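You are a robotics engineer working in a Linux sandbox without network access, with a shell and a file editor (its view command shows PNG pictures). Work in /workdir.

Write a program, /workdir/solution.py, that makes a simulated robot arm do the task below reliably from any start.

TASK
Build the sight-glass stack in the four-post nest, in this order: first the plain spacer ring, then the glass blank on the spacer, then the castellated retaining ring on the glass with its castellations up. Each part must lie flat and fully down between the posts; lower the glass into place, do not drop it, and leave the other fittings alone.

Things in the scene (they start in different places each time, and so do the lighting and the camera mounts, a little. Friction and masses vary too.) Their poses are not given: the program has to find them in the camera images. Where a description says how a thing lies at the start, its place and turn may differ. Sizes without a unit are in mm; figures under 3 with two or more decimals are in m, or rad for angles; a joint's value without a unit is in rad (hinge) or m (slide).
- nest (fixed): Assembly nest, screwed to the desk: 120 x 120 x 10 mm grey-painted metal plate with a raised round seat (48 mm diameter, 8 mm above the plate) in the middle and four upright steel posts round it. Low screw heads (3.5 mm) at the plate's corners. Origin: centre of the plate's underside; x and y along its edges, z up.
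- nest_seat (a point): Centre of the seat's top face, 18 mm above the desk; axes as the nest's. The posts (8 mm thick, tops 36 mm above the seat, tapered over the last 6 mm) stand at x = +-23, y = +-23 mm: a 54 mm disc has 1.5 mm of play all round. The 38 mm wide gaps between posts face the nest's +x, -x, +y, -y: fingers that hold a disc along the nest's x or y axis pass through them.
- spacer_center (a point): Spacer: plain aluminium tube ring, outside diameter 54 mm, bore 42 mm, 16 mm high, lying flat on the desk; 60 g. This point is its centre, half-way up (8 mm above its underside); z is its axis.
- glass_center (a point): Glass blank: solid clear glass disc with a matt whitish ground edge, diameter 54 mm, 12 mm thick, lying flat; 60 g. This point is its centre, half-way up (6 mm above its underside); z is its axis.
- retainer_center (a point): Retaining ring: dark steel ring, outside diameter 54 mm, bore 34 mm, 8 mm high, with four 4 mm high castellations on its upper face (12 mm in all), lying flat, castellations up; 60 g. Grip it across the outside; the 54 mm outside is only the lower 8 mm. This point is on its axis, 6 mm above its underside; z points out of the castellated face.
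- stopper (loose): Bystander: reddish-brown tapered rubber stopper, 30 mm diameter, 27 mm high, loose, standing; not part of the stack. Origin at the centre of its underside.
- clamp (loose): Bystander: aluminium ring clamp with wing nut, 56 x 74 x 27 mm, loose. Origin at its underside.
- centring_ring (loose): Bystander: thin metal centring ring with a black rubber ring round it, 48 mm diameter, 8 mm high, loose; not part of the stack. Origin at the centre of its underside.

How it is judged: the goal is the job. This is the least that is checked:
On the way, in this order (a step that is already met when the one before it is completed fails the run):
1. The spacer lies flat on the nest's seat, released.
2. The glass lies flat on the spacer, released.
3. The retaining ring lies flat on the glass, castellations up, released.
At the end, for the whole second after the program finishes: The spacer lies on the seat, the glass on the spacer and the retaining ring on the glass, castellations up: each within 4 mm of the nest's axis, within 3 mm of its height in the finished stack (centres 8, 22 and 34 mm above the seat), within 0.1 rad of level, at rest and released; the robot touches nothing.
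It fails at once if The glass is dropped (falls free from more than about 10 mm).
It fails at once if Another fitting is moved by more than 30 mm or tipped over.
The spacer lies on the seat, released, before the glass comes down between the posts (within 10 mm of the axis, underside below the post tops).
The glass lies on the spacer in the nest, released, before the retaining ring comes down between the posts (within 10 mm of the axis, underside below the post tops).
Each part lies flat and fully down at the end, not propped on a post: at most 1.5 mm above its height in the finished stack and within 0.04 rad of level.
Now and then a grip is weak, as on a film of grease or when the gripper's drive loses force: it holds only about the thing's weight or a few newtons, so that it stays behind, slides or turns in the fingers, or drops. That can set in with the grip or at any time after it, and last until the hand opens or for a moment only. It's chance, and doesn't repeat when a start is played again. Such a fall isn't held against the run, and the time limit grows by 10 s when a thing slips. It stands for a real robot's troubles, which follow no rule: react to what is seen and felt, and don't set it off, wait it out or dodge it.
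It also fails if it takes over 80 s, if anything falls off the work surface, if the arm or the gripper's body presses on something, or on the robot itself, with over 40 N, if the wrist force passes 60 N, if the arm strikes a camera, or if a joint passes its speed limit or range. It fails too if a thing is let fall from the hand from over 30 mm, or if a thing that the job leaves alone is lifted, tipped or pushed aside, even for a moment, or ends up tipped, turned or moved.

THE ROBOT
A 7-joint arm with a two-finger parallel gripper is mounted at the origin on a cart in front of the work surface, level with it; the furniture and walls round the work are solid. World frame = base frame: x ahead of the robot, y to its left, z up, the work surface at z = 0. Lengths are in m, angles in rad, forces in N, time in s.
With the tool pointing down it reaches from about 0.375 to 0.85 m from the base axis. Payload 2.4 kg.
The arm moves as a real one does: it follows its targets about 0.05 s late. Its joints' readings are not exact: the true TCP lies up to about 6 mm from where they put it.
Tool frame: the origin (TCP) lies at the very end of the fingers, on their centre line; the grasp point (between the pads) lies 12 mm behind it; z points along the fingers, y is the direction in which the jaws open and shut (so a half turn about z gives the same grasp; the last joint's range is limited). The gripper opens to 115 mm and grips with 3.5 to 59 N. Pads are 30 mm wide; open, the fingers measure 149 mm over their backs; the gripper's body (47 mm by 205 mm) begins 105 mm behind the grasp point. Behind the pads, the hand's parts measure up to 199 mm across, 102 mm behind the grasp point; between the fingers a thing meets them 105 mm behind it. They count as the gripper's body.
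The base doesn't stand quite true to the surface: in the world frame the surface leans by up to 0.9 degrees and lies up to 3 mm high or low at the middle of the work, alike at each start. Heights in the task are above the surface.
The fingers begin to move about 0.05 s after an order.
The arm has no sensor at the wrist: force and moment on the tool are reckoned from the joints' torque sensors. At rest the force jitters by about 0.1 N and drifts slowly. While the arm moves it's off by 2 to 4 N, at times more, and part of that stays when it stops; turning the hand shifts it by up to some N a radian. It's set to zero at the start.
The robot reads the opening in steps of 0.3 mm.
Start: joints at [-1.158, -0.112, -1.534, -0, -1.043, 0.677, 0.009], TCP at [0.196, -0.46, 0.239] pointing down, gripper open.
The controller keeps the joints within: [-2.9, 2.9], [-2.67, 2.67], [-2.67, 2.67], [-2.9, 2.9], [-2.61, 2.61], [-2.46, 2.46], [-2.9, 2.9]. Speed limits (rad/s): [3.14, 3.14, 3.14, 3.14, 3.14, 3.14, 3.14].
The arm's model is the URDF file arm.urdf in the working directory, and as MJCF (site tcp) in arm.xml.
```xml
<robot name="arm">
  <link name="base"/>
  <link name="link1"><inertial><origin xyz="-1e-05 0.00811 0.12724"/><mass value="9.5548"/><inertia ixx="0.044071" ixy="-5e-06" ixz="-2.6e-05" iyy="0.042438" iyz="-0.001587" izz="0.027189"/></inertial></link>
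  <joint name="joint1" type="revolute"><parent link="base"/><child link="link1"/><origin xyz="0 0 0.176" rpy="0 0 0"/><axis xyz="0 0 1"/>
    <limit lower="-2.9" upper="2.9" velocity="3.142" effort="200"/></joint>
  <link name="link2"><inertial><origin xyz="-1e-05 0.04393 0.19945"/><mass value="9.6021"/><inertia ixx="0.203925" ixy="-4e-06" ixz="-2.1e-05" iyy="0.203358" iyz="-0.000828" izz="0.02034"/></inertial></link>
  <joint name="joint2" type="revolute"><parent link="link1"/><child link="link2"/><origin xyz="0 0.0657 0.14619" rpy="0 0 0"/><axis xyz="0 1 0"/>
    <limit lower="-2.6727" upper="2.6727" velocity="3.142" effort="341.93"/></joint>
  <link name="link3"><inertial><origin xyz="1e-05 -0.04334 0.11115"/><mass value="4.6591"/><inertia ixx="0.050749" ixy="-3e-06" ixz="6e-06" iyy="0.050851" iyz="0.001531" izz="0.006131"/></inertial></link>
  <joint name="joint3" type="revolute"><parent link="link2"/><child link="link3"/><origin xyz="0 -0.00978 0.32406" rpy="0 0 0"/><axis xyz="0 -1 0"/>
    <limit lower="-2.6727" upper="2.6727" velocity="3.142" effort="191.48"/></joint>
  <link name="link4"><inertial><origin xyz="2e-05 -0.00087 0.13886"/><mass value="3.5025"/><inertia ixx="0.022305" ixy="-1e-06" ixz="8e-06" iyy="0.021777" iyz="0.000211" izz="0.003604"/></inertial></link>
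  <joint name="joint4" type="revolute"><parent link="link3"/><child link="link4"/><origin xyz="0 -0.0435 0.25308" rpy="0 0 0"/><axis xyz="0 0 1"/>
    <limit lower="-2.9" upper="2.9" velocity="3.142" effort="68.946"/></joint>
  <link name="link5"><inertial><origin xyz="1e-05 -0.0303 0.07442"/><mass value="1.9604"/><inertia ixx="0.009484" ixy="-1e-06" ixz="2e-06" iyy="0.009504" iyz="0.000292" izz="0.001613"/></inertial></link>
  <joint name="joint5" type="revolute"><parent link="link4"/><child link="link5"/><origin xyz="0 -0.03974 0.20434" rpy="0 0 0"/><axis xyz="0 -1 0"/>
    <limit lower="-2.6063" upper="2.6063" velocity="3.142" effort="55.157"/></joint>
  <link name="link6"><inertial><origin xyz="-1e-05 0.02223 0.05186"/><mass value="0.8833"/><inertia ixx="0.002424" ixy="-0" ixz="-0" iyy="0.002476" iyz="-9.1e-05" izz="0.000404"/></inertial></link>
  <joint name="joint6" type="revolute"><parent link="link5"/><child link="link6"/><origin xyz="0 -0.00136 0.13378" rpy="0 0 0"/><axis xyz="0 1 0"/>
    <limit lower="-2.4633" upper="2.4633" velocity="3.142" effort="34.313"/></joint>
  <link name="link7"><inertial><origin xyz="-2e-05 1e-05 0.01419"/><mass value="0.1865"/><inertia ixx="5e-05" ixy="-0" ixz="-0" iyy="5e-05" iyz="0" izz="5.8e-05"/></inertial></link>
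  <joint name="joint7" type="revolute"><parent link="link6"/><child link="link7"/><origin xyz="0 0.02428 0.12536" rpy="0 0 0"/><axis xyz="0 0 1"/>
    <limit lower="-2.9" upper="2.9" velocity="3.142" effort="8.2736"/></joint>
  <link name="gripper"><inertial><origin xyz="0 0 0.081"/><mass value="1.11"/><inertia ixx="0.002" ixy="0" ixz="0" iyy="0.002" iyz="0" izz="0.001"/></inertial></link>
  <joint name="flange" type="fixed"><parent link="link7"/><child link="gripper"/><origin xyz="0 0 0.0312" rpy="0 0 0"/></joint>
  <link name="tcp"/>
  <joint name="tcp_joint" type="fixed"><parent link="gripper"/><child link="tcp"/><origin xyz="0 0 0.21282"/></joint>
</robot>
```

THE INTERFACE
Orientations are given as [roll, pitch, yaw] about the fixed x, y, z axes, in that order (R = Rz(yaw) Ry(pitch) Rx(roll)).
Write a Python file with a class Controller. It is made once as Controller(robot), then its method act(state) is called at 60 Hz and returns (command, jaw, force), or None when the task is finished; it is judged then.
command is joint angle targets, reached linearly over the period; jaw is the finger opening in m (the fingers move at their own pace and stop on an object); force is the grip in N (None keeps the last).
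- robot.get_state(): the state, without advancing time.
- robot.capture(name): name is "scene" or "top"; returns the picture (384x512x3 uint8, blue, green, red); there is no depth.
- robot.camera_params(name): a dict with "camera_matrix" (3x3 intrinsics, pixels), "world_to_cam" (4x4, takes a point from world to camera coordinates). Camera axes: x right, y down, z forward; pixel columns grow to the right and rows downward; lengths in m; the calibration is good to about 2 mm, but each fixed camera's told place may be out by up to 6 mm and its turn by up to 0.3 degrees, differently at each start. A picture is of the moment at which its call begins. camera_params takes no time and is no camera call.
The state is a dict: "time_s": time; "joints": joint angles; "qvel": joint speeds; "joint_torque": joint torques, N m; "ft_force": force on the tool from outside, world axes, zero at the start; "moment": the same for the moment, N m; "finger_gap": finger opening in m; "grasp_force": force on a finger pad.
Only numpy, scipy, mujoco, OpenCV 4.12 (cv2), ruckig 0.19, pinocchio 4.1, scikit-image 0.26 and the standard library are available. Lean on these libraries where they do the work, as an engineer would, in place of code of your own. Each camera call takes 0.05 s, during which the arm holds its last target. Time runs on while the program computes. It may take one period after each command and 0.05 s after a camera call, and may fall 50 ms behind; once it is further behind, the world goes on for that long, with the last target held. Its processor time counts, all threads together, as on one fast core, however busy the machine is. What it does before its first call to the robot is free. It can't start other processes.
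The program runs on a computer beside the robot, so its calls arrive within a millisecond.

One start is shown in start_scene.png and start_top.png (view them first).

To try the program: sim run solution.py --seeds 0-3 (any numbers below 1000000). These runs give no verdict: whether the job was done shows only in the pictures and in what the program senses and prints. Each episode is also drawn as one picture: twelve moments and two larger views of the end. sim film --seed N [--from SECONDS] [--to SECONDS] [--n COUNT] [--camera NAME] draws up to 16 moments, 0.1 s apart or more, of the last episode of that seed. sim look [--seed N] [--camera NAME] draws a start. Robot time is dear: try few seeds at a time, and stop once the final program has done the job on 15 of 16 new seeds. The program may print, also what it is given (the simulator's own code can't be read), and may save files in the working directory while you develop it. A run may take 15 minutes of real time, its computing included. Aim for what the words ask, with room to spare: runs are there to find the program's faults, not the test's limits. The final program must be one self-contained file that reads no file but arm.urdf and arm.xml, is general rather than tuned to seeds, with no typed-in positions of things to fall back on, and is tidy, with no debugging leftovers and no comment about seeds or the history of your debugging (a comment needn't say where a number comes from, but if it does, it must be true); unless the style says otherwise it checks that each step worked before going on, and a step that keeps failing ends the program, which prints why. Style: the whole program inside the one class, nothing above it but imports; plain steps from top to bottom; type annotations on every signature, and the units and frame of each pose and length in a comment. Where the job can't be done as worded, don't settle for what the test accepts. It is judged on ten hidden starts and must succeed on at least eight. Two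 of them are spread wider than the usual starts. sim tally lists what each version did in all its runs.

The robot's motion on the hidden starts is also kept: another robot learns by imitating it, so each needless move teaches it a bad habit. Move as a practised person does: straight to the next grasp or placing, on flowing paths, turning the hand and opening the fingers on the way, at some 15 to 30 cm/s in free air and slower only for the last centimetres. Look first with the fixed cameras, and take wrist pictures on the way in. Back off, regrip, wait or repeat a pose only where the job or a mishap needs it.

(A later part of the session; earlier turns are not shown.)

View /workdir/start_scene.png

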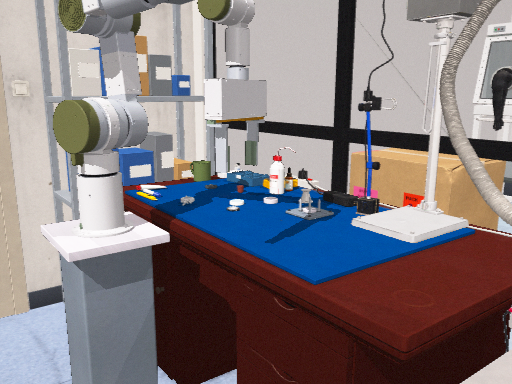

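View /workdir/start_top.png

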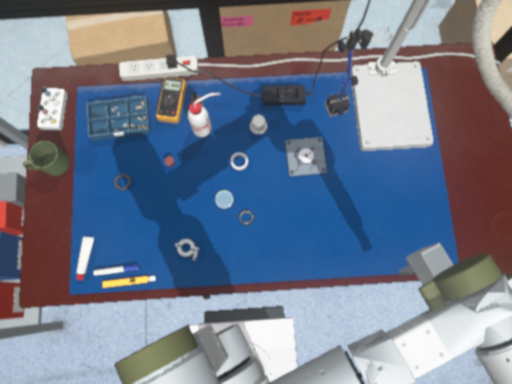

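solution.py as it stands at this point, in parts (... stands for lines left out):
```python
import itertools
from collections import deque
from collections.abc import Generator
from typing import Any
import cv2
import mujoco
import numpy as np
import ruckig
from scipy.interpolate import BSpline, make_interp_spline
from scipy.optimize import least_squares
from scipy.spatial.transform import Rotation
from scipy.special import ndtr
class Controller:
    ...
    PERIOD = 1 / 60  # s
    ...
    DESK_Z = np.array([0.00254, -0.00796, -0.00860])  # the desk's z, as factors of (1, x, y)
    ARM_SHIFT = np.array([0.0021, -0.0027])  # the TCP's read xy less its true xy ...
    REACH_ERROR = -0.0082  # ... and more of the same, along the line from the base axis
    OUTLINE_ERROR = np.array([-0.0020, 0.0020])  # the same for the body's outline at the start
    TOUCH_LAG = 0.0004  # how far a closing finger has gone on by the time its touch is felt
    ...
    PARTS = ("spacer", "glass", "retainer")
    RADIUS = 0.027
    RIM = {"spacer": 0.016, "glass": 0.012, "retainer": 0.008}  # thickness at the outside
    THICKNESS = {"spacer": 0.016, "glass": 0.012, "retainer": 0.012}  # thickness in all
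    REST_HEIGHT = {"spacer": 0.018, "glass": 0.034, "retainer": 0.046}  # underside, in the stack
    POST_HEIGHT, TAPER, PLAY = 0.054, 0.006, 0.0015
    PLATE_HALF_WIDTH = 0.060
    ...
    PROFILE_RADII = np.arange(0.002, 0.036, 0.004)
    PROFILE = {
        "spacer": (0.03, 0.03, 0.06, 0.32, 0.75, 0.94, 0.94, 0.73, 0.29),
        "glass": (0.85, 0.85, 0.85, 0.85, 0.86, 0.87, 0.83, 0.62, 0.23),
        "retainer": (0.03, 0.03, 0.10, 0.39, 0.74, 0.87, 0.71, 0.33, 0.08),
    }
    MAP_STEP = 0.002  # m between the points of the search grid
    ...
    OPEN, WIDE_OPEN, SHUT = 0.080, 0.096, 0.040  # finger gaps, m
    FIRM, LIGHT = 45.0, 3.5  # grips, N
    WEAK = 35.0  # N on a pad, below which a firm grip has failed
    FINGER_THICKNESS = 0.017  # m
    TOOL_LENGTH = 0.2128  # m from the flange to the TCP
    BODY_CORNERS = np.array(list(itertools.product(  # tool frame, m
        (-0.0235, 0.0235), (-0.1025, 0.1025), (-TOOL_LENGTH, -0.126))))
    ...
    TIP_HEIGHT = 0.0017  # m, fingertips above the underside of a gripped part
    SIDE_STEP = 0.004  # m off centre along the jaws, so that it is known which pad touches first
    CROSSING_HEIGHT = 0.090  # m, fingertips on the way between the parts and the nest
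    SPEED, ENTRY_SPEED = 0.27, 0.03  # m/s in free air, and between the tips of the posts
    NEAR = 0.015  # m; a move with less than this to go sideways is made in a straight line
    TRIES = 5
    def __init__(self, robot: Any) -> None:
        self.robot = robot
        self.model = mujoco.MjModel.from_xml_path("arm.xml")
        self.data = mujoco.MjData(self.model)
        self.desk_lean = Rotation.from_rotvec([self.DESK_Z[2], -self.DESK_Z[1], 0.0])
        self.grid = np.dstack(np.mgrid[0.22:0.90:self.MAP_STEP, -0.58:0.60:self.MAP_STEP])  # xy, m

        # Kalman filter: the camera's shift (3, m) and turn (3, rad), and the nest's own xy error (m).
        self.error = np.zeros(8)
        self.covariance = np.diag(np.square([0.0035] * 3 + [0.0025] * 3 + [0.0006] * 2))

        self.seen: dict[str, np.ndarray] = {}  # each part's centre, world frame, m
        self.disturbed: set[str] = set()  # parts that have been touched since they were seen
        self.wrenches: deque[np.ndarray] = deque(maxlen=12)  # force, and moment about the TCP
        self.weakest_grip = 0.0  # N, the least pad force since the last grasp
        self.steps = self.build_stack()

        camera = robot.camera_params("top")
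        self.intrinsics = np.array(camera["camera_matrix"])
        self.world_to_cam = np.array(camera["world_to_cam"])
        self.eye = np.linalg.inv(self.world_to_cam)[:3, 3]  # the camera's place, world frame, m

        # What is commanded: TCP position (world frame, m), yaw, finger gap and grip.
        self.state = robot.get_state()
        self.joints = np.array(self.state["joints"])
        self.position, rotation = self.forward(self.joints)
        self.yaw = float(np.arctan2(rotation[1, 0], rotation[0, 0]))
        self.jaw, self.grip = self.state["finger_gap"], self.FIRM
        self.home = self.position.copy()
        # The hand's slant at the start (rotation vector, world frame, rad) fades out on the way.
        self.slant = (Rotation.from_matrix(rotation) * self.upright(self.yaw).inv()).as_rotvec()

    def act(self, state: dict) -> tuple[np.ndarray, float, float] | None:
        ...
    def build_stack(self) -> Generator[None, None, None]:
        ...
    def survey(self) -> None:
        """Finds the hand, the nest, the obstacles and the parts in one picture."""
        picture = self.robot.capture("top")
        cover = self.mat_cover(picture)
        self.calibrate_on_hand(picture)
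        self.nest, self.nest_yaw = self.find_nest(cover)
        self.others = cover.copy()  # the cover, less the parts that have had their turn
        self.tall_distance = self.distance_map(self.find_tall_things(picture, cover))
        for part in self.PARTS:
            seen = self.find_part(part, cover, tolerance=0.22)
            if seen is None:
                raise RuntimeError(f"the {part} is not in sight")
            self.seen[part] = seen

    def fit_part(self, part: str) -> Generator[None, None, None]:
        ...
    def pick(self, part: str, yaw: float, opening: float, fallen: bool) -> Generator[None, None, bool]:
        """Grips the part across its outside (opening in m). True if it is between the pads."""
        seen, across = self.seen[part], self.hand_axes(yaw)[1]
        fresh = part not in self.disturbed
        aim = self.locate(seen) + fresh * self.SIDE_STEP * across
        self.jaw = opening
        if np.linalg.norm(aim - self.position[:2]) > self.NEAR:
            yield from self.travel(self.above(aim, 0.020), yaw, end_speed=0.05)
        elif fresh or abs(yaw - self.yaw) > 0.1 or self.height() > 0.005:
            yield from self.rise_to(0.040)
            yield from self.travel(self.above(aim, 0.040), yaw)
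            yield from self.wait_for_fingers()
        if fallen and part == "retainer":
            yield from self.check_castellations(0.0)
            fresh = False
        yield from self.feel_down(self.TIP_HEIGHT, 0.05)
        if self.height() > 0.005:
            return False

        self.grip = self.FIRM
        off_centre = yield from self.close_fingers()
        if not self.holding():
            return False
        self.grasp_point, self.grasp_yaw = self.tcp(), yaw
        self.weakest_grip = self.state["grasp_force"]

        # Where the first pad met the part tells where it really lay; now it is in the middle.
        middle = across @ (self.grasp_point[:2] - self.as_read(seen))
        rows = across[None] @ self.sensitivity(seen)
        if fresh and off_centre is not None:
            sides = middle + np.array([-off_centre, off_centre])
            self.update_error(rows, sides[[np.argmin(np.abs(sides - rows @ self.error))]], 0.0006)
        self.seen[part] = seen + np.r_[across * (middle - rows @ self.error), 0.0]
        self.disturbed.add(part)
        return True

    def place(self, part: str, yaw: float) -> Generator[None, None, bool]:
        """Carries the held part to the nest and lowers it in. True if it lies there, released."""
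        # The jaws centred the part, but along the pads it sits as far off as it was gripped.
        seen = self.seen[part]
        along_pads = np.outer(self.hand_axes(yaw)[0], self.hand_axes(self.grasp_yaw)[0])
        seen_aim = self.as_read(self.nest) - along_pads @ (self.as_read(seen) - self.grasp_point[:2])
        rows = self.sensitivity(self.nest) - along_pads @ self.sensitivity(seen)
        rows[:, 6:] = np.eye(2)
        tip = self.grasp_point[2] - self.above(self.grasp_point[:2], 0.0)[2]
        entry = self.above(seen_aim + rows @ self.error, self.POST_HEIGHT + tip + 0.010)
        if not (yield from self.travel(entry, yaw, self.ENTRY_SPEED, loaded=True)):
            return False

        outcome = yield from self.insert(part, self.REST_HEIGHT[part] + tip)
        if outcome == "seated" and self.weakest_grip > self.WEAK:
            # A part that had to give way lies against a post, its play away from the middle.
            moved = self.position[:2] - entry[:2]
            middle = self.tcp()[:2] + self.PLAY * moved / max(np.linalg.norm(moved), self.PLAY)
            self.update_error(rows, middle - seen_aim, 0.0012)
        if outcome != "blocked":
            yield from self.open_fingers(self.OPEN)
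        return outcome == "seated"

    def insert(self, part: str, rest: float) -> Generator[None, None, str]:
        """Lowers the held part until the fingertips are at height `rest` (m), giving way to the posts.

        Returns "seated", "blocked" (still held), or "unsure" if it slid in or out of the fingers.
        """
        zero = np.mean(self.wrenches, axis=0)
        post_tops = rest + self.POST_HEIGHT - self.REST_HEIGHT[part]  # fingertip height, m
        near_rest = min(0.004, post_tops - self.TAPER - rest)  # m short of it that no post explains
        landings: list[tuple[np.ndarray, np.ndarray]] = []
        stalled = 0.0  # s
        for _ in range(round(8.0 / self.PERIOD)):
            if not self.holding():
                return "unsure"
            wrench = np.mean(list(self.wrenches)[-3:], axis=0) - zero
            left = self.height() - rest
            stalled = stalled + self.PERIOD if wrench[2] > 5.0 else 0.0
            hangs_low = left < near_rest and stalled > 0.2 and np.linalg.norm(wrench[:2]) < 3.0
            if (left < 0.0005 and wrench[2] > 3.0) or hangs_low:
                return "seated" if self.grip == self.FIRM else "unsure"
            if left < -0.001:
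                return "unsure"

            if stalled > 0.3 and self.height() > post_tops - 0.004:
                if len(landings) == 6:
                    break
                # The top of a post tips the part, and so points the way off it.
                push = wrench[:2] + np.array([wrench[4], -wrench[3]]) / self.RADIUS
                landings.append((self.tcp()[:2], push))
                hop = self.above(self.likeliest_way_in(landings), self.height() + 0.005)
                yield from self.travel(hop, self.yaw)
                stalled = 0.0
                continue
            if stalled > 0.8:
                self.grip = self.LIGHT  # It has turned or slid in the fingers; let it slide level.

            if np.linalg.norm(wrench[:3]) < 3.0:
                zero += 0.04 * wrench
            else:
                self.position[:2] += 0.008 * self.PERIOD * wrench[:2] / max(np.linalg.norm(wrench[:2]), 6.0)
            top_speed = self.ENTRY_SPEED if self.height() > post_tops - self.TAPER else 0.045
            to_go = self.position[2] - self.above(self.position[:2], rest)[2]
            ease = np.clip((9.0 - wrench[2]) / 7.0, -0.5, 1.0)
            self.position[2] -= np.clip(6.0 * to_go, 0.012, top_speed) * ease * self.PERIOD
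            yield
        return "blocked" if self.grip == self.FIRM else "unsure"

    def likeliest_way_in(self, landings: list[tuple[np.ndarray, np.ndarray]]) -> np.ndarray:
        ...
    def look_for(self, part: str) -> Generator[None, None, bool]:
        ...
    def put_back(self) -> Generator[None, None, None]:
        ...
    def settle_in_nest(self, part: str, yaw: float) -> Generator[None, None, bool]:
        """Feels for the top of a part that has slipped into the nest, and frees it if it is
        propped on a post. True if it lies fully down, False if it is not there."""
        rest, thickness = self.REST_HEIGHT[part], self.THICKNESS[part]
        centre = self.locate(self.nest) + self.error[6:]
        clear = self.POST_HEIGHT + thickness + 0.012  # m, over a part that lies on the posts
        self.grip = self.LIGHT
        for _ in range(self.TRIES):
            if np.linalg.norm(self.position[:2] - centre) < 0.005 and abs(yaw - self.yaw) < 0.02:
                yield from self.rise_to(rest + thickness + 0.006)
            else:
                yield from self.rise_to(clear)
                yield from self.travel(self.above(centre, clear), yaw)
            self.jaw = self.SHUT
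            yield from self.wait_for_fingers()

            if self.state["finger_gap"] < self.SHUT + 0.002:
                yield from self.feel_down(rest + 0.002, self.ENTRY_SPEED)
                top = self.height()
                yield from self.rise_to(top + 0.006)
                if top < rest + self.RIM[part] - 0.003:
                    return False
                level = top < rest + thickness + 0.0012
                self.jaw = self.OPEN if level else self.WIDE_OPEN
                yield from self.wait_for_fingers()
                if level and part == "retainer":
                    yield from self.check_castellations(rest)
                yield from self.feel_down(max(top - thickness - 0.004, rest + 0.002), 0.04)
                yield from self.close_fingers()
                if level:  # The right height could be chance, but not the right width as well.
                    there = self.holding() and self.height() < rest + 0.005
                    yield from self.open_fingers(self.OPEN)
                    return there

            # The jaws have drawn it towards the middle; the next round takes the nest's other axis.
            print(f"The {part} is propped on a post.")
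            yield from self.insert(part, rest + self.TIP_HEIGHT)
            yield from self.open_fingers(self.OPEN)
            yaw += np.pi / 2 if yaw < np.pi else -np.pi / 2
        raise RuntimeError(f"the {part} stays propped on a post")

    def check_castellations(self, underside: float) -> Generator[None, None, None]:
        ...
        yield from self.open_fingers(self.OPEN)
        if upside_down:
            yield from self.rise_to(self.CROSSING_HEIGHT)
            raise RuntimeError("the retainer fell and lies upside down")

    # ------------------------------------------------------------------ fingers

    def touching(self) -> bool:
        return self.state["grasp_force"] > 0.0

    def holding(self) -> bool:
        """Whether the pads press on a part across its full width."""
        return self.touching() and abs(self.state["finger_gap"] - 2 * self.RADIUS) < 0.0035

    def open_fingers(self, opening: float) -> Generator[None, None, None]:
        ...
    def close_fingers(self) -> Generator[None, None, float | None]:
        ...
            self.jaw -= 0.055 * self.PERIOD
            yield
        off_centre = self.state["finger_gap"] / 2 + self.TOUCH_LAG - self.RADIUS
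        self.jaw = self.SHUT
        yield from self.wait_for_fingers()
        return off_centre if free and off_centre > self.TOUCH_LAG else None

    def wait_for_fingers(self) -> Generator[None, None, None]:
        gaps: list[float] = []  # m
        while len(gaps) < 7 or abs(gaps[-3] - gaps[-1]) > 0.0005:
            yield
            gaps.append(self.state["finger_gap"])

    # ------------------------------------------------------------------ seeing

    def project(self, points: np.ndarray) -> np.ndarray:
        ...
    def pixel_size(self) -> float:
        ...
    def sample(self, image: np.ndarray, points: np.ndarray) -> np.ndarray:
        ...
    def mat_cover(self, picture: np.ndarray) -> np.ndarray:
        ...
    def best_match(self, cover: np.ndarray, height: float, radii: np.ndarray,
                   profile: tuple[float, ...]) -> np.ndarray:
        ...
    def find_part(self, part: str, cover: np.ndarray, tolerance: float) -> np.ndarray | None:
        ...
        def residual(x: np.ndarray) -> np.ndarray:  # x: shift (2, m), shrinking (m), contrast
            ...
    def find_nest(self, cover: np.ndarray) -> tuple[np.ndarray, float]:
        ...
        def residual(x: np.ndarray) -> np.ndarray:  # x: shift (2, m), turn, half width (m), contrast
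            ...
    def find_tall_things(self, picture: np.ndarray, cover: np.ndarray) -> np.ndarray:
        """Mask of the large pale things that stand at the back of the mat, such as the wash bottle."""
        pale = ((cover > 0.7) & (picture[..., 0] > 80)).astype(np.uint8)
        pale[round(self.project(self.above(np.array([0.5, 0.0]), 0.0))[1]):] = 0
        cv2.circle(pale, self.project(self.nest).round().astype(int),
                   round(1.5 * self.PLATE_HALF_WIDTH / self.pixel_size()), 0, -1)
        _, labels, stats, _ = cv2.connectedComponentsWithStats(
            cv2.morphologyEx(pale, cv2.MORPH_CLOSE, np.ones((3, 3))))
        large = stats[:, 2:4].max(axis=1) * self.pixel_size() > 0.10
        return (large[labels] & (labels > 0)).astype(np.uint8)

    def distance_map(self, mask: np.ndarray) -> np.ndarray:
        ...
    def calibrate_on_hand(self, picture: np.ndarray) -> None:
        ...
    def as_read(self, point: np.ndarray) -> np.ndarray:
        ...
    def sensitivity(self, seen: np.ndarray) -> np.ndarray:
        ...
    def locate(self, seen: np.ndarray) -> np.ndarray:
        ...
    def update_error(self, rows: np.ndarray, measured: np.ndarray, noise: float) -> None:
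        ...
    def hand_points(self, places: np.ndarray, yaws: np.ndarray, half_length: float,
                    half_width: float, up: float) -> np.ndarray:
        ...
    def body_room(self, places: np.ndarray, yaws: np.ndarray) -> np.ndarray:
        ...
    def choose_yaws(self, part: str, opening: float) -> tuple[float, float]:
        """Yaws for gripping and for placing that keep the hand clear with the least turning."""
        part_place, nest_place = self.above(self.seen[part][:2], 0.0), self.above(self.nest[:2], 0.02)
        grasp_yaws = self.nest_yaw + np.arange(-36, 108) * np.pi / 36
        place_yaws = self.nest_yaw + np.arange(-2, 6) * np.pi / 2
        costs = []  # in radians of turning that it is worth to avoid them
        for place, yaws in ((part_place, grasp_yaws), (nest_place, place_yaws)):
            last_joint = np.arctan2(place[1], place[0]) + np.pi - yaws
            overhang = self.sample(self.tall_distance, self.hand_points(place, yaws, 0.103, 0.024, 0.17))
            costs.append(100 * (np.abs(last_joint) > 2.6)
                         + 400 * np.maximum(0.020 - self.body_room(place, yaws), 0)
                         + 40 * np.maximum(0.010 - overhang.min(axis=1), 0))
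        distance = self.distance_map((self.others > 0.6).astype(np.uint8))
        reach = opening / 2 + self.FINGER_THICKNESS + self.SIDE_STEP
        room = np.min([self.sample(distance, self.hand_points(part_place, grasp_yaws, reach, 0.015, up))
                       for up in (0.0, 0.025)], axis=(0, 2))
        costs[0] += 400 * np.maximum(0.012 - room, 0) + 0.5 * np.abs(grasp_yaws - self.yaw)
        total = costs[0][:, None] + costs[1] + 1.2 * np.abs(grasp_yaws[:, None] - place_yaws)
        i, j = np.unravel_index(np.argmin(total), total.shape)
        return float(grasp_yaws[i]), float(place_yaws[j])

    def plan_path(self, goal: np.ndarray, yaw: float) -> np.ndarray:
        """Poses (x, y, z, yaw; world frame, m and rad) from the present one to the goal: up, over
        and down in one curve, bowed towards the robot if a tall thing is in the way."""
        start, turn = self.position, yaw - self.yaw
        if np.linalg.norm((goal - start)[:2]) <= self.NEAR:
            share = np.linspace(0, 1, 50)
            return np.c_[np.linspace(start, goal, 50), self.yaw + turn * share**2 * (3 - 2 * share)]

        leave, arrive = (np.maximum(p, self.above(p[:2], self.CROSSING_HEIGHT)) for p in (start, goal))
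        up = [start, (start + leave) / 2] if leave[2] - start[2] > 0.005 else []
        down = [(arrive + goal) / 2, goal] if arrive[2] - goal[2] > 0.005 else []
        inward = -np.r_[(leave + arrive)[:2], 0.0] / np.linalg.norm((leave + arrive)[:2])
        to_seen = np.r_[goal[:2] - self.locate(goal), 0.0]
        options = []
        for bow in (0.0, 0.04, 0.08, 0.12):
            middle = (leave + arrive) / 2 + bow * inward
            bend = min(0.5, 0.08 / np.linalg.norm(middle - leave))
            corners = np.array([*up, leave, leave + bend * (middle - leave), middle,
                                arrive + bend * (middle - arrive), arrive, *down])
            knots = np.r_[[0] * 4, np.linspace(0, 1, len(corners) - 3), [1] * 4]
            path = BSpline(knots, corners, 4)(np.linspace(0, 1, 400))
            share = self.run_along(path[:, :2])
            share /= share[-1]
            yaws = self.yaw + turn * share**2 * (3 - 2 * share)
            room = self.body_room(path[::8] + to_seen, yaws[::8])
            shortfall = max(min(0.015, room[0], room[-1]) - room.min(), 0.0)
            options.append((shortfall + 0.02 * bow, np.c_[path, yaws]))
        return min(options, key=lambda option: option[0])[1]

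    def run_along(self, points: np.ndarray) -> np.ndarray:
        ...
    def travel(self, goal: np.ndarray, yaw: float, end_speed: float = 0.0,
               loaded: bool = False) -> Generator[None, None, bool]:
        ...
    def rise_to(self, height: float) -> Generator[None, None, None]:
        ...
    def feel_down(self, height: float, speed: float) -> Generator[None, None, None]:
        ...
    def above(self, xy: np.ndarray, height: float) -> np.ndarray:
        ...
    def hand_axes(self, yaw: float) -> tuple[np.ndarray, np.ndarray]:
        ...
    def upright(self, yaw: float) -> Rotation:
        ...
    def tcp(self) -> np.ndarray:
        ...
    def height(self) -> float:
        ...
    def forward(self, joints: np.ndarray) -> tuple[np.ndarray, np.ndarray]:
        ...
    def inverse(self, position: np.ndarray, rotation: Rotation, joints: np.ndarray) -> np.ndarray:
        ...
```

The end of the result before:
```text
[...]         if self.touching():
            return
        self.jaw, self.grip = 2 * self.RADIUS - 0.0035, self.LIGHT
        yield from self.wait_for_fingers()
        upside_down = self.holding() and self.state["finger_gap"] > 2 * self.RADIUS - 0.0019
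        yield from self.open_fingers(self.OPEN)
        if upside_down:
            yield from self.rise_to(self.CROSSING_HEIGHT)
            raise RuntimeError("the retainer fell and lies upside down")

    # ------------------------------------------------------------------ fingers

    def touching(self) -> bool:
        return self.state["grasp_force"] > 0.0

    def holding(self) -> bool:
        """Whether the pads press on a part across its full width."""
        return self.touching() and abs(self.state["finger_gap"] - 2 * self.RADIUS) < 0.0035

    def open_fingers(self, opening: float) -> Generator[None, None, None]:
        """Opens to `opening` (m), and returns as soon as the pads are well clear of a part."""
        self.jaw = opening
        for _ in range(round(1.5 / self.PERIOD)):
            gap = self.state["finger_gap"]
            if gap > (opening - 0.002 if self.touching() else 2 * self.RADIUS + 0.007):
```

```bash
cd /workdir; python - <<'E'
s=open('solution.py').read()
def rep(a,b):
    global s
    assert s.count(a)==1,a
    s=s.replace(a,b)
rep('return "seated" if self.grip == self.FIRM else "unsure"','return "seated" if self.state["grasp_force"] > self.WEAK else "unsure"')
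rep('''        options = []
''','''        options, costs = [], []
''')
rep('''            options.append((shortfall + 0.02 * bow, np.c_[path, yaws]))
        return min(options, key=lambda option: option[0])[1]
''','''            options.append(np.c_[path, yaws])
            costs.append(shortfall + 0.02 * bow)
        return options[np.argmin(costs)]
''')
rep("self.nest, self.nest_yaw = self.find_nest(cover)","self.nest, self.nest_yaw = self.find_nest(cover)  # seen; world frame, m and rad")
rep("self.grasp_point, self.grasp_yaw = self.tcp(), yaw","self.grasp_point, self.grasp_yaw = self.tcp(), yaw  # world frame, m and rad")
rep("self.home = self.position.copy()","self.home = self.position.copy()  # world frame, m; the arm hides nothing from there")
rep('''        tip = self.grasp_point[2] - self.above(self.grasp_point[:2], 0.0)[2]
''','''        # The fingertips' height over the part's underside, and the TCP just over the posts; m.
        tip = self.grasp_point[2] - self.above(self.grasp_point[:2], 0.0)[2]
''')
rep("aim = self.locate(seen) + fresh * self.SIDE_STEP * across","aim = self.locate(seen) + fresh * self.SIDE_STEP * across  # world xy, m")
rep("left = self.height() - rest\n","left = self.height() - rest  # m\n")
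rep("centre = self.locate(self.nest) + self.error[6:]","centre = self.locate(self.nest) + self.error[6:]  # world xy, m")
rep("top = self.height()\n","top = self.height()  # m\n")
rep("        pale[round(self.project(self.above(np.array([0.5, 0.0]), 0.0))[1]):] = 0\n","        halfway = self.above(self.grid.mean(axis=(0, 1)), 0.0)  # world frame, m\n        pale[round(self.project(halfway)[1]):] = 0  # Nearer than this, it is the floor or the arm.\n")
rep("to_seen = np.r_[goal[:2] - self.locate(goal), 0.0]","to_seen = np.r_[goal[:2] - self.locate(goal), 0.0]  # m, from the arm's places to the picture's")
rep("opening / 2 + self.FINGER_THICKNESS + self.SIDE_STEP","opening / 2 + self.FINGER_THICKNESS + self.SIDE_STEP  # m, to a finger's back")
rep('''    def wait_for_fingers(self) -> Generator[None, None, None]:
''','''    def wait_for_fingers(self) -> Generator[None, None, None]:
        """Waits until the fingers have followed their order and stand still."""
''')
rep('''    def touching(self) -> bool:
''','''    def touching(self) -> bool:
        """Whether anything presses on a pad."""
''')
open('solution.py','w').write(s)
E
awk 'length>110' solution.py; sed -n '400,$p' solution.py; sim run solution.py --seeds 500-507 | tee dev/final.txt
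```

```text
        for _ in range(round(1.5 / self.PERIOD)):
            gap = self.state["finger_gap"]
            if gap > (opening - 0.002 if self.touching() else 2 * self.RADIUS + 0.007):
                return
            yield
        raise RuntimeError("the fingers do not open")

    def close_fingers(self) -> Generator[None, None, float | None]:
        """Closes gently until a pad touches, then grips. Returns how far (m) off centre that pad
        met the part, or None if no single pad's first touch was felt."""
        free = not self.touching()
        while not self.touching() and self.jaw > self.SHUT:
            self.jaw -= 0.055 * self.PERIOD
            yield
        off_centre = self.state["finger_gap"] / 2 + self.TOUCH_LAG - self.RADIUS
        self.jaw = self.SHUT
        yield from self.wait_for_fingers()
        return off_centre if free and off_centre > self.TOUCH_LAG else None

    def wait_for_fingers(self) -> Generator[None, None, None]:
        """Waits until the fingers have followed their order and stand still."""
        gaps: list[float] = []  # m
        while len(gaps) < 7 or abs(gaps[-3] - gaps[-1]) > 0.0005:
            yield
            gaps.append(self.state["finger_gap"])

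    # ------------------------------------------------------------------ seeing

    def project(self, points: np.ndarray) -> np.ndarray:
        """Pixels (column, row) of world points (m)."""
        rays = (points @ self.world_to_cam[:3, :3].T + self.world_to_cam[:3, 3]) @ self.intrinsics.T
        return rays[..., :2] / rays[..., 2:]

    def pixel_size(self) -> float:
        """Width of one pixel on the desk, m."""
        return float(self.eye[2] / self.intrinsics[0, 0])

    def sample(self, image: np.ndarray, points: np.ndarray) -> np.ndarray:
        """The image's values at a two-dimensional array of world points (m)."""
        pixels = self.project(points).astype(np.float32)
        return cv2.remap(image, pixels, None, cv2.INTER_LINEAR, borderMode=cv2.BORDER_REPLICATE)

    def mat_cover(self, picture: np.ndarray) -> np.ndarray:
        """Per pixel, 0 for the bare blue mat, lit or in shadow, up to 1 for a thing on it."""
        blue, _, red = cv2.split(picture.astype(np.float32))
        blueness = (blue - red) / (blue + red + 1)
        mat = cv2.morphologyEx(cv2.blur(blueness, (5, 5)), cv2.MORPH_CLOSE, np.ones((59, 59)))
        return np.clip(1 - blueness / np.maximum(mat, 0.3), 0, 1)

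    def best_match(self, cover: np.ndarray, height: float, radii: np.ndarray,
                   profile: tuple[float, ...]) -> np.ndarray:
        """World xy (m) at which the cover, at this height (m), is most like a round profile."""
        half = round(radii[-1] / self.MAP_STEP)
        radius = self.MAP_STEP * np.hypot(*np.mgrid[-half:half + 1, -half:half + 1])
        misfit = cv2.matchTemplate(
            self.sample(cover, self.above(self.grid, height)),
            np.interp(radius, radii, profile).astype(np.float32),
            cv2.TM_SQDIFF, mask=(radius <= radii[-1]).astype(np.float32))
        row, column = np.unravel_index(np.argmin(misfit), misfit.shape)
        return self.grid[row + half, column + half]

    def find_part(self, part: str, cover: np.ndarray, tolerance: float) -> np.ndarray | None:
        """The part's seen centre (world frame, m), or None if nothing in the cover matches its
        profile to within `tolerance` (root mean square)."""
        height, profile = self.RIM[part] / 2, self.PROFILE[part]
        rough = self.best_match(cover, height, self.PROFILE_RADII, profile)
        patch = np.dstack(np.mgrid[-0.034:0.034:35j, -0.034:0.034:35j])
        inside = np.linalg.norm(patch, axis=2) < 0.034
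        values = self.sample(cover, self.above(rough + patch, height))[inside]

        def residual(x: np.ndarray) -> np.ndarray:  # x: shift (2, m), shrinking (m), contrast
            radius = np.linalg.norm(patch[inside] - x[:2], axis=1)
            return x[3] * np.interp(radius + x[2], self.PROFILE_RADII, profile) - values

        fit = least_squares(residual, [0, 0, 0, 1], x_scale=[0.001, 0.001, 0.001, 0.1],
                            loss="soft_l1", f_scale=0.1, max_nfev=8)
        if np.sqrt(np.mean(residual(np.r_[fit.x[:2], 0, 1]) ** 2)) > tolerance:
            return None
        return self.above(rough + fit.x[:2], height)

    def find_nest(self, cover: np.ndarray) -> tuple[np.ndarray, float]:
        """The plate's seen centre (world frame, m) and its turn about world z (rad)."""
        height = 0.005
        rough = self.best_match(cover, height, np.array([0.060, 0.066, 0.074, 0.088]),
                                (0.95, 0.55, 0.25, 0.03))
        patch = np.dstack(np.mgrid[-0.09:0.09:61j, -0.09:0.09:61j])
        points = patch[..., 0] + 1j * patch[..., 1]
        border = (np.abs(points) > 0.05) & (np.abs(points) < 0.09)
        points, values = points[border], self.sample(cover, self.above(rough + patch, height))[border]

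        def residual(x: np.ndarray) -> np.ndarray:  # x: shift (2, m), turn, half width (m), contrast
            local = (points - x[0] - 1j * x[1]) * np.exp(-1j * x[2])
            inside = (x[3] - np.abs([local.real, local.imag])) / self.pixel_size()
            return x[4] * ndtr(inside).prod(axis=0) - values

        turn = np.angle(-np.sum(values * (points / np.abs(points)) ** 4)) / 4
        fit = least_squares(residual, [0, 0, turn, self.PLATE_HALF_WIDTH + 0.003, 0.9],
                            x_scale=[0.001, 0.001, 0.02, 0.001, 0.1], loss="cauchy", f_scale=0.1,
                            max_nfev=15)
        if abs(fit.x[3] - self.PLATE_HALF_WIDTH) > 0.008 or np.mean(np.abs(fit.fun)) > 0.15:
            raise RuntimeError("the nest is not in sight")
        return self.above(rough + fit.x[:2], height), fit.x[2]

    def find_tall_things(self, picture: np.ndarray, cover: np.ndarray) -> np.ndarray:
        """Mask of the large pale things that stand at the back of the mat, such as the wash bottle."""
        pale = ((cover > 0.7) & (picture[..., 0] > 80)).astype(np.uint8)
        halfway = self.above(self.grid.mean(axis=(0, 1)), 0.0)  # world frame, m
        pale[round(self.project(halfway)[1]):] = 0  # Nearer than this, it is the floor or the arm.
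        cv2.circle(pale, self.project(self.nest).round().astype(int),
                   round(1.5 * self.PLATE_HALF_WIDTH / self.pixel_size()), 0, -1)
        _, labels, stats, _ = cv2.connectedComponentsWithStats(
            cv2.morphologyEx(pale, cv2.MORPH_CLOSE, np.ones((3, 3))))
        large = stats[:, 2:4].max(axis=1) * self.pixel_size() > 0.10
        return (large[labels] & (labels > 0)).astype(np.uint8)

    def distance_map(self, mask: np.ndarray) -> np.ndarray:
        """Per pixel, the distance on the desk (m) to the mask; negative inside it."""
        outside, inside = (cv2.distanceTransform(m, cv2.DIST_L2, 5) for m in (1 - mask, mask))
        return (outside - inside) * self.pixel_size()

    # ------------------------------------------------------------------ the camera's error

    def calibrate_on_hand(self, picture: np.ndarray) -> None:
        """Matches the outline of the gripper's grey body to its coloured background."""
        tcp, rotation = self.forward(self.state["joints"])
        corners = self.BODY_CORNERS @ rotation.T + tcp  # world frame, m
        hull = cv2.convexHull(self.project(corners).astype(np.float32), returnPoints=False).ravel()
        points, normals = [], []
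        for a, b in zip(corners[hull], corners[np.roll(hull, -1)]):
            right, down = self.project(b) - self.project(a)
            for point in np.linspace(a, b, int(np.linalg.norm(b - a) / 0.003))[2:-2]:
                if point[0] > tcp[0] + 0.045:  # The arm hides the rest.
                    points.append(point)
                    normals.append(np.array([down, -right]) / np.hypot(down, right))

        colour = np.ptp(picture, axis=2).astype(np.float32)
        slope = np.dstack([cv2.Sobel(colour, -1, 1, 0), cv2.Sobel(colour, -1, 0, 1)]) / 8
        shift = np.zeros(3)  # world frame, m
        for reach in (0.024, 0.002):
            steps = np.linspace(-reach, reach, 29)
            shifts = shift + np.array(list(itertools.product(steps, steps, [0.0])))
            sharpness = np.einsum("spk,pk->s", self.sample(slope, shifts[:, None] + points), normals)
            shift = shifts[np.argmax(sharpness)]
        if sharpness.max() / len(points) < 5.0:
            raise RuntimeError("the hand is not in sight")
        self.update_error(self.sensitivity(np.mean(points, axis=0)), -shift[:2] - self.OUTLINE_ERROR, 0.0008)

    def as_read(self, point: np.ndarray) -> np.ndarray:
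        """World xy (m) that the joints' readings give when the TCP is truly at this point (m)."""
        return point[:2] + self.ARM_SHIFT + self.REACH_ERROR * point[:2] / np.linalg.norm(point[:2])

    def sensitivity(self, seen: np.ndarray) -> np.ndarray:
        """The 2 x 8 matrix that takes `self.error` to the xy correction (m) of a seen point."""
        ray = seen - self.eye
        moved = np.c_[np.eye(3), np.cross(np.eye(3), ray).T, np.zeros((3, 2))]
        return moved[:2] - np.outer(ray[:2] / ray[2], moved[2])

    def locate(self, seen: np.ndarray) -> np.ndarray:
        """World xy (m) to which the TCP must go to be over a seen point."""
        return self.as_read(seen) + self.sensitivity(seen) @ self.error

    def update_error(self, rows: np.ndarray, measured: np.ndarray, noise: float) -> None:
        """Kalman update with the measurement `rows @ error = measured`, good to `noise` (m).

        The more a measurement surprises, beyond two standard deviations, the less it counts."""
        surprise = measured - rows @ self.error
        spread = rows @ self.covariance @ rows.T + noise**2 * np.eye(len(rows))
        spread *= max(1.0, surprise @ np.linalg.solve(spread, surprise) / (4 * len(rows)))
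        gain = self.covariance @ rows.T @ np.linalg.inv(spread)
        self.error = self.error + gain @ surprise
        self.covariance = self.covariance - gain @ rows @ self.covariance

    # ------------------------------------------------------------------ planning

    def hand_points(self, places: np.ndarray, yaws: np.ndarray, half_length: float,
                    half_width: float, up: float) -> np.ndarray:
        """For each TCP place (world frame, m) and yaw, points on a level section of the hand
        `up` above the fingertips, `half_length` along the jaws and `half_width` across (m)."""
        section = np.array(list(itertools.product(
            (-half_width, 0.0, half_width), np.linspace(-half_length, half_length, 13), [up])))
        turns = Rotation.from_euler("z", yaws[:, None]).as_matrix()
        return np.einsum("nij,pj->npi", turns, section) + np.reshape(places, (-1, 1, 3))

    def body_room(self, places: np.ndarray, yaws: np.ndarray) -> np.ndarray:
        """For each TCP place (world frame, m) and yaw, the body's distance (m) from tall things.

        An upright thing that reaches a point hides both that point and the desk below it."""
        body = self.hand_points(places, yaws, 0.103, 0.024, 0.11)
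        below = self.above(body[..., :2], 0.0)
        return np.maximum(*(self.sample(self.tall_distance, p) for p in (body, below))).min(axis=1)

    def choose_yaws(self, part: str, opening: float) -> tuple[float, float]:
        """Yaws for gripping and for placing that keep the hand clear with the least turning."""
        part_place, nest_place = self.above(self.seen[part][:2], 0.0), self.above(self.nest[:2], 0.02)
        grasp_yaws = self.nest_yaw + np.arange(-36, 108) * np.pi / 36
        place_yaws = self.nest_yaw + np.arange(-2, 6) * np.pi / 2
        costs = []  # in radians of turning that it is worth to avoid them
        for place, yaws in ((part_place, grasp_yaws), (nest_place, place_yaws)):
            last_joint = np.arctan2(place[1], place[0]) + np.pi - yaws
            overhang = self.sample(self.tall_distance, self.hand_points(place, yaws, 0.103, 0.024, 0.17))
            costs.append(100 * (np.abs(last_joint) > 2.6)
                         + 400 * np.maximum(0.020 - self.body_room(place, yaws), 0)
                         + 40 * np.maximum(0.010 - overhang.min(axis=1), 0))
        distance = self.distance_map((self.others > 0.6).astype(np.uint8))
        reach = opening / 2 + self.FINGER_THICKNESS + self.SIDE_STEP  # m, to a finger's back
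        room = np.min([self.sample(distance, self.hand_points(part_place, grasp_yaws, reach, 0.015, up))
                       for up in (0.0, 0.025)], axis=(0, 2))
        costs[0] += 400 * np.maximum(0.012 - room, 0) + 0.5 * np.abs(grasp_yaws - self.yaw)
        total = costs[0][:, None] + costs[1] + 1.2 * np.abs(grasp_yaws[:, None] - place_yaws)
        i, j = np.unravel_index(np.argmin(total), total.shape)
        return float(grasp_yaws[i]), float(place_yaws[j])

    def plan_path(self, goal: np.ndarray, yaw: float) -> np.ndarray:
        """Poses (x, y, z, yaw; world frame, m and rad) from the present one to the goal: up, over
        and down in one curve, bowed towards the robot if a tall thing is in the way."""
        start, turn = self.position, yaw - self.yaw
        if np.linalg.norm((goal - start)[:2]) <= self.NEAR:
            share = np.linspace(0, 1, 50)
            return np.c_[np.linspace(start, goal, 50), self.yaw + turn * share**2 * (3 - 2 * share)]

        leave, arrive = (np.maximum(p, self.above(p[:2], self.CROSSING_HEIGHT)) for p in (start, goal))
        up = [start, (start + leave) / 2] if leave[2] - start[2] > 0.005 else []
        down = [(arrive + goal) / 2, goal] if arrive[2] - goal[2] > 0.005 else []
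        inward = -np.r_[(leave + arrive)[:2], 0.0] / np.linalg.norm((leave + arrive)[:2])
        to_seen = np.r_[goal[:2] - self.locate(goal), 0.0]  # m, from the arm's places to the picture's
        options, costs = [], []
        for bow in (0.0, 0.04, 0.08, 0.12):
            middle = (leave + arrive) / 2 + bow * inward
            bend = min(0.5, 0.08 / np.linalg.norm(middle - leave))
            corners = np.array([*up, leave, leave + bend * (middle - leave), middle,
                                arrive + bend * (middle - arrive), arrive, *down])
            knots = np.r_[[0] * 4, np.linspace(0, 1, len(corners) - 3), [1] * 4]
            path = BSpline(knots, corners, 4)(np.linspace(0, 1, 400))
            share = self.run_along(path[:, :2])
            share /= share[-1]
            yaws = self.yaw + turn * share**2 * (3 - 2 * share)
            room = self.body_room(path[::8] + to_seen, yaws[::8])
            shortfall = max(min(0.015, room[0], room[-1]) - room.min(), 0.0)
            options.append(np.c_[path, yaws])
            costs.append(shortfall + 0.02 * bow)
        return options[np.argmin(costs)]

    def run_along(self, points: np.ndarray) -> np.ndarray:
        """Distance (m) along a chain of points to each of them."""
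        return np.r_[0.0, np.cumsum(np.linalg.norm(np.diff(points, axis=0), axis=1))]

    # ------------------------------------------------------------------ moving

    def travel(self, goal: np.ndarray, yaw: float, end_speed: float = 0.0,
               loaded: bool = False) -> Generator[None, None, bool]:
        """Moves the TCP to the goal (world frame, m), arriving at `end_speed` (m/s).

        If `loaded`, brakes and returns False as soon as the part is gone from the fingers, or if
        the grip gives way while the part is still at the desk."""
        poses = self.plan_path(goal, yaw)
        run = self.run_along(poses * [1, 1, 1, 0.05])  # A radian of turning counts as 5 cm.
        if run[-1] < 0.001:
            return True
        pose_at = make_interp_spline(run, poses, k=1)
        twist = np.max(np.abs(np.diff(poses[:, 3])) / np.diff(run))  # rad/m

        timing = ruckig.Ruckig(1, self.PERIOD)
        request, step = ruckig.InputParameter(1), ruckig.OutputParameter(1)
        request.current_position, request.target_position = [0.0], [run[-1]]
        request.target_velocity = [min(end_speed, 3.0 * run[-1])]
        request.max_velocity = [self.SPEED / max(1.0, twist * self.SPEED / 1.8)]
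        request.max_acceleration, request.min_acceleration, request.max_jerk = [0.5], [-0.4], [3.0]
        kept, result = True, ruckig.Result.Working
        while result == ruckig.Result.Working:
            gives_way = self.state["grasp_force"] < self.WEAK and self.height() < 0.008
            if loaded and kept and (gives_way or not self.holding()):
                kept = False
                request.control_interface = ruckig.ControlInterface.Velocity
                request.target_velocity, request.min_acceleration, request.max_jerk = [0.0], [-1.2], [15.0]
            result = timing.update(request, step)
            step.pass_to_input(request)
            pose = pose_at(step.new_position[0])
            self.position, self.yaw = pose[:3], float(pose[3])
            yield
        return kept

    def rise_to(self, height: float) -> Generator[None, None, None]:
        """Lifts the fingertips straight up to this height (m), unless they are above it."""
        yield from self.travel(np.maximum(self.position, self.above(self.position[:2], height)), self.yaw)

    def feel_down(self, height: float, speed: float) -> Generator[None, None, None]:
        """Lowers the empty fingers to this height (m) at up to `speed` (m/s), or until they touch."""
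        floor = self.above(self.position[:2], height)[2]
        for _ in range(round(5.0 / self.PERIOD)):
            to_go = self.position[2] - floor
            if self.touching() or (to_go <= 0 and self.height() < height + 0.0005):
                return
            if to_go > 0:
                self.position[2] -= min(speed, 0.008 + 6.0 * to_go) * self.PERIOD
            yield

    # ------------------------------------------------------------------ geometry

    def above(self, xy: np.ndarray, height: float) -> np.ndarray:
        """World points (m) at this height (m) over world xy (m)."""
        z = self.DESK_Z[0] + xy @ self.DESK_Z[1:] + height
        return np.concatenate([xy, z[..., None]], axis=-1)

    def hand_axes(self, yaw: float) -> tuple[np.ndarray, np.ndarray]:
        """World xy directions along the pads and across the jaws."""
        return np.array([np.cos(yaw), np.sin(yaw)]), np.array([np.sin(yaw), -np.cos(yaw)])

    def upright(self, yaw: float) -> Rotation:
        """The tool's orientation in the world frame when it stands square on the desk."""
        return self.desk_lean * Rotation.from_euler("xyz", [np.pi, 0.0, yaw])

    def tcp(self) -> np.ndarray:
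        """The TCP by the joints' readings, world frame, m."""
        return self.forward(self.state["joints"])[0]

    def height(self) -> float:
        """Height of the fingertips, m."""
        tcp = self.tcp()
        return float(tcp[2] - self.above(tcp[:2], 0.0)[2])

    def forward(self, joints: np.ndarray) -> tuple[np.ndarray, np.ndarray]:
        """The TCP's position (m) and rotation matrix, world frame."""
        self.data.qpos[:] = joints
        mujoco.mj_kinematics(self.model, self.data)
        site = self.data.site("tcp")
        return site.xpos.copy(), site.xmat.reshape(3, 3).copy()

    def inverse(self, position: np.ndarray, rotation: Rotation, joints: np.ndarray) -> np.ndarray:
        """Joint angles next to `joints` that put the TCP at this pose (world frame, m)."""
        jacobian = np.zeros((6, 7))
        for _ in range(2):
            now, matrix = self.forward(joints)
            mujoco.mj_comPos(self.model, self.data)
            mujoco.mj_jacSite(self.model, self.data, jacobian[:3], jacobian[3:], self.model.site("tcp").id)
            miss = np.r_[position - now, (rotation * Rotation.from_matrix(matrix.T)).as_rotvec()]
            joints = joints + jacobian.T @ np.linalg.solve(jacobian @ jacobian.T + 1e-5 * np.eye(6), miss)
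        return joints
seed 500: ran (28.39 s, 0.11 s of it while the program computed)
  peaks (forces smoothed over 0.04 s; joint_speed as a share of its limit): {'wrist_N': 6.03, 'joint_speed': 0.2}
  printed:
    The spacer needs a new grip.
    The spacer lies in the nest.
    The glass lies in the nest.
    The retainer lies in the nest.
seed 501: ran (25.01 s, 0.09 s of it while the program computed)
  peaks (forces smoothed over 0.04 s; joint_speed as a share of its limit): {'wrist_N': 6.56, 'joint_speed': 0.32}
  printed:
    The spacer lies in the nest.
    The glass lies in the nest.
    The retainer lies in the nest.
seed 502: ran (24.02 s, 0.11 s of it while the program computed)
  peaks (forces smoothed over 0.04 s; joint_speed as a share of its limit): {'wrist_N': 4.84, 'joint_speed': 0.46}
  printed:
    The spacer lies in the nest.
    The glass lies in the nest.
    The retainer lies in the nest.
seed 503: ran (27.62 s, 0.12 s of it while the program computed)
  peaks (forces smoothed over 0.04 s; joint_speed as a share of its limit): {'wrist_N': 5.98, 'joint_speed': 0.29}
  printed:
    The spacer lies in the nest.
    The glass lies in the nest.
    The retainer lies in the nest.
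seed 504: ran (24.42 s, 0.09 s of it while the program computed)
  peaks (forces smoothed over 0.04 s; joint_speed as a share of its limit): {'wrist_N': 5.48, 'joint_speed': 0.23}
  printed:
    The spacer lies in the nest.
    The glass lies in the nest.
    The retainer lies in the nest.
seed 505: ran (25.41 s, 0.09 s of it while the program computed)
  peaks (forces smoothed over 0.04 s; joint_speed as a share of its limit): {'wrist_N': 5.78, 'joint_speed': 0.25}
  printed:
    The spacer lies in the nest.
    The glass lies in the nest.
    The retainer lies in the nest.
seed 506: ran (26.77 s, 0.09 s of it while the program computed)
  peaks (forces smoothed over 0.04 s; joint_speed as a share of its limit): {'wrist_N': 5.44, 'joint_speed': 0.32}
  printed:
    The spacer lies in the nest.
    The glass lies in the nest.
    The retainer lies in the nest.
seed 507: ran (26.47 s, 0.1 s of it while the program computed)
  peaks (forces smoothed over 0.04 s; joint_speed as a share of its limit): {'wrist_N': 6.67, 'joint_speed': 0.27}
  printed:
    The spacer lies in the nest.
    The glass lies in the nest.
    The retainer needs a new grip.
    The retainer lies in the nest.
seed 500 drawn, picture: /workdir/pics/film_80_500.png
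seed 501 drawn, picture: /workdir/pics/film_80_501.png
seed 502 drawn, picture: /workdir/pics/film_80_502.png
seed 503 drawn, picture: /workdir/pics/film_80_503.png
seed 504 drawn, picture: /workdir/pics/film_80_504.png
seed 505 drawn, picture: /workdir/pics/film_80_505.png
seed 506 drawn, picture: /workdir/pics/film_80_506.png
seed 507 drawn, picture: /workdir/pics/film_80_507.png
8 run
```

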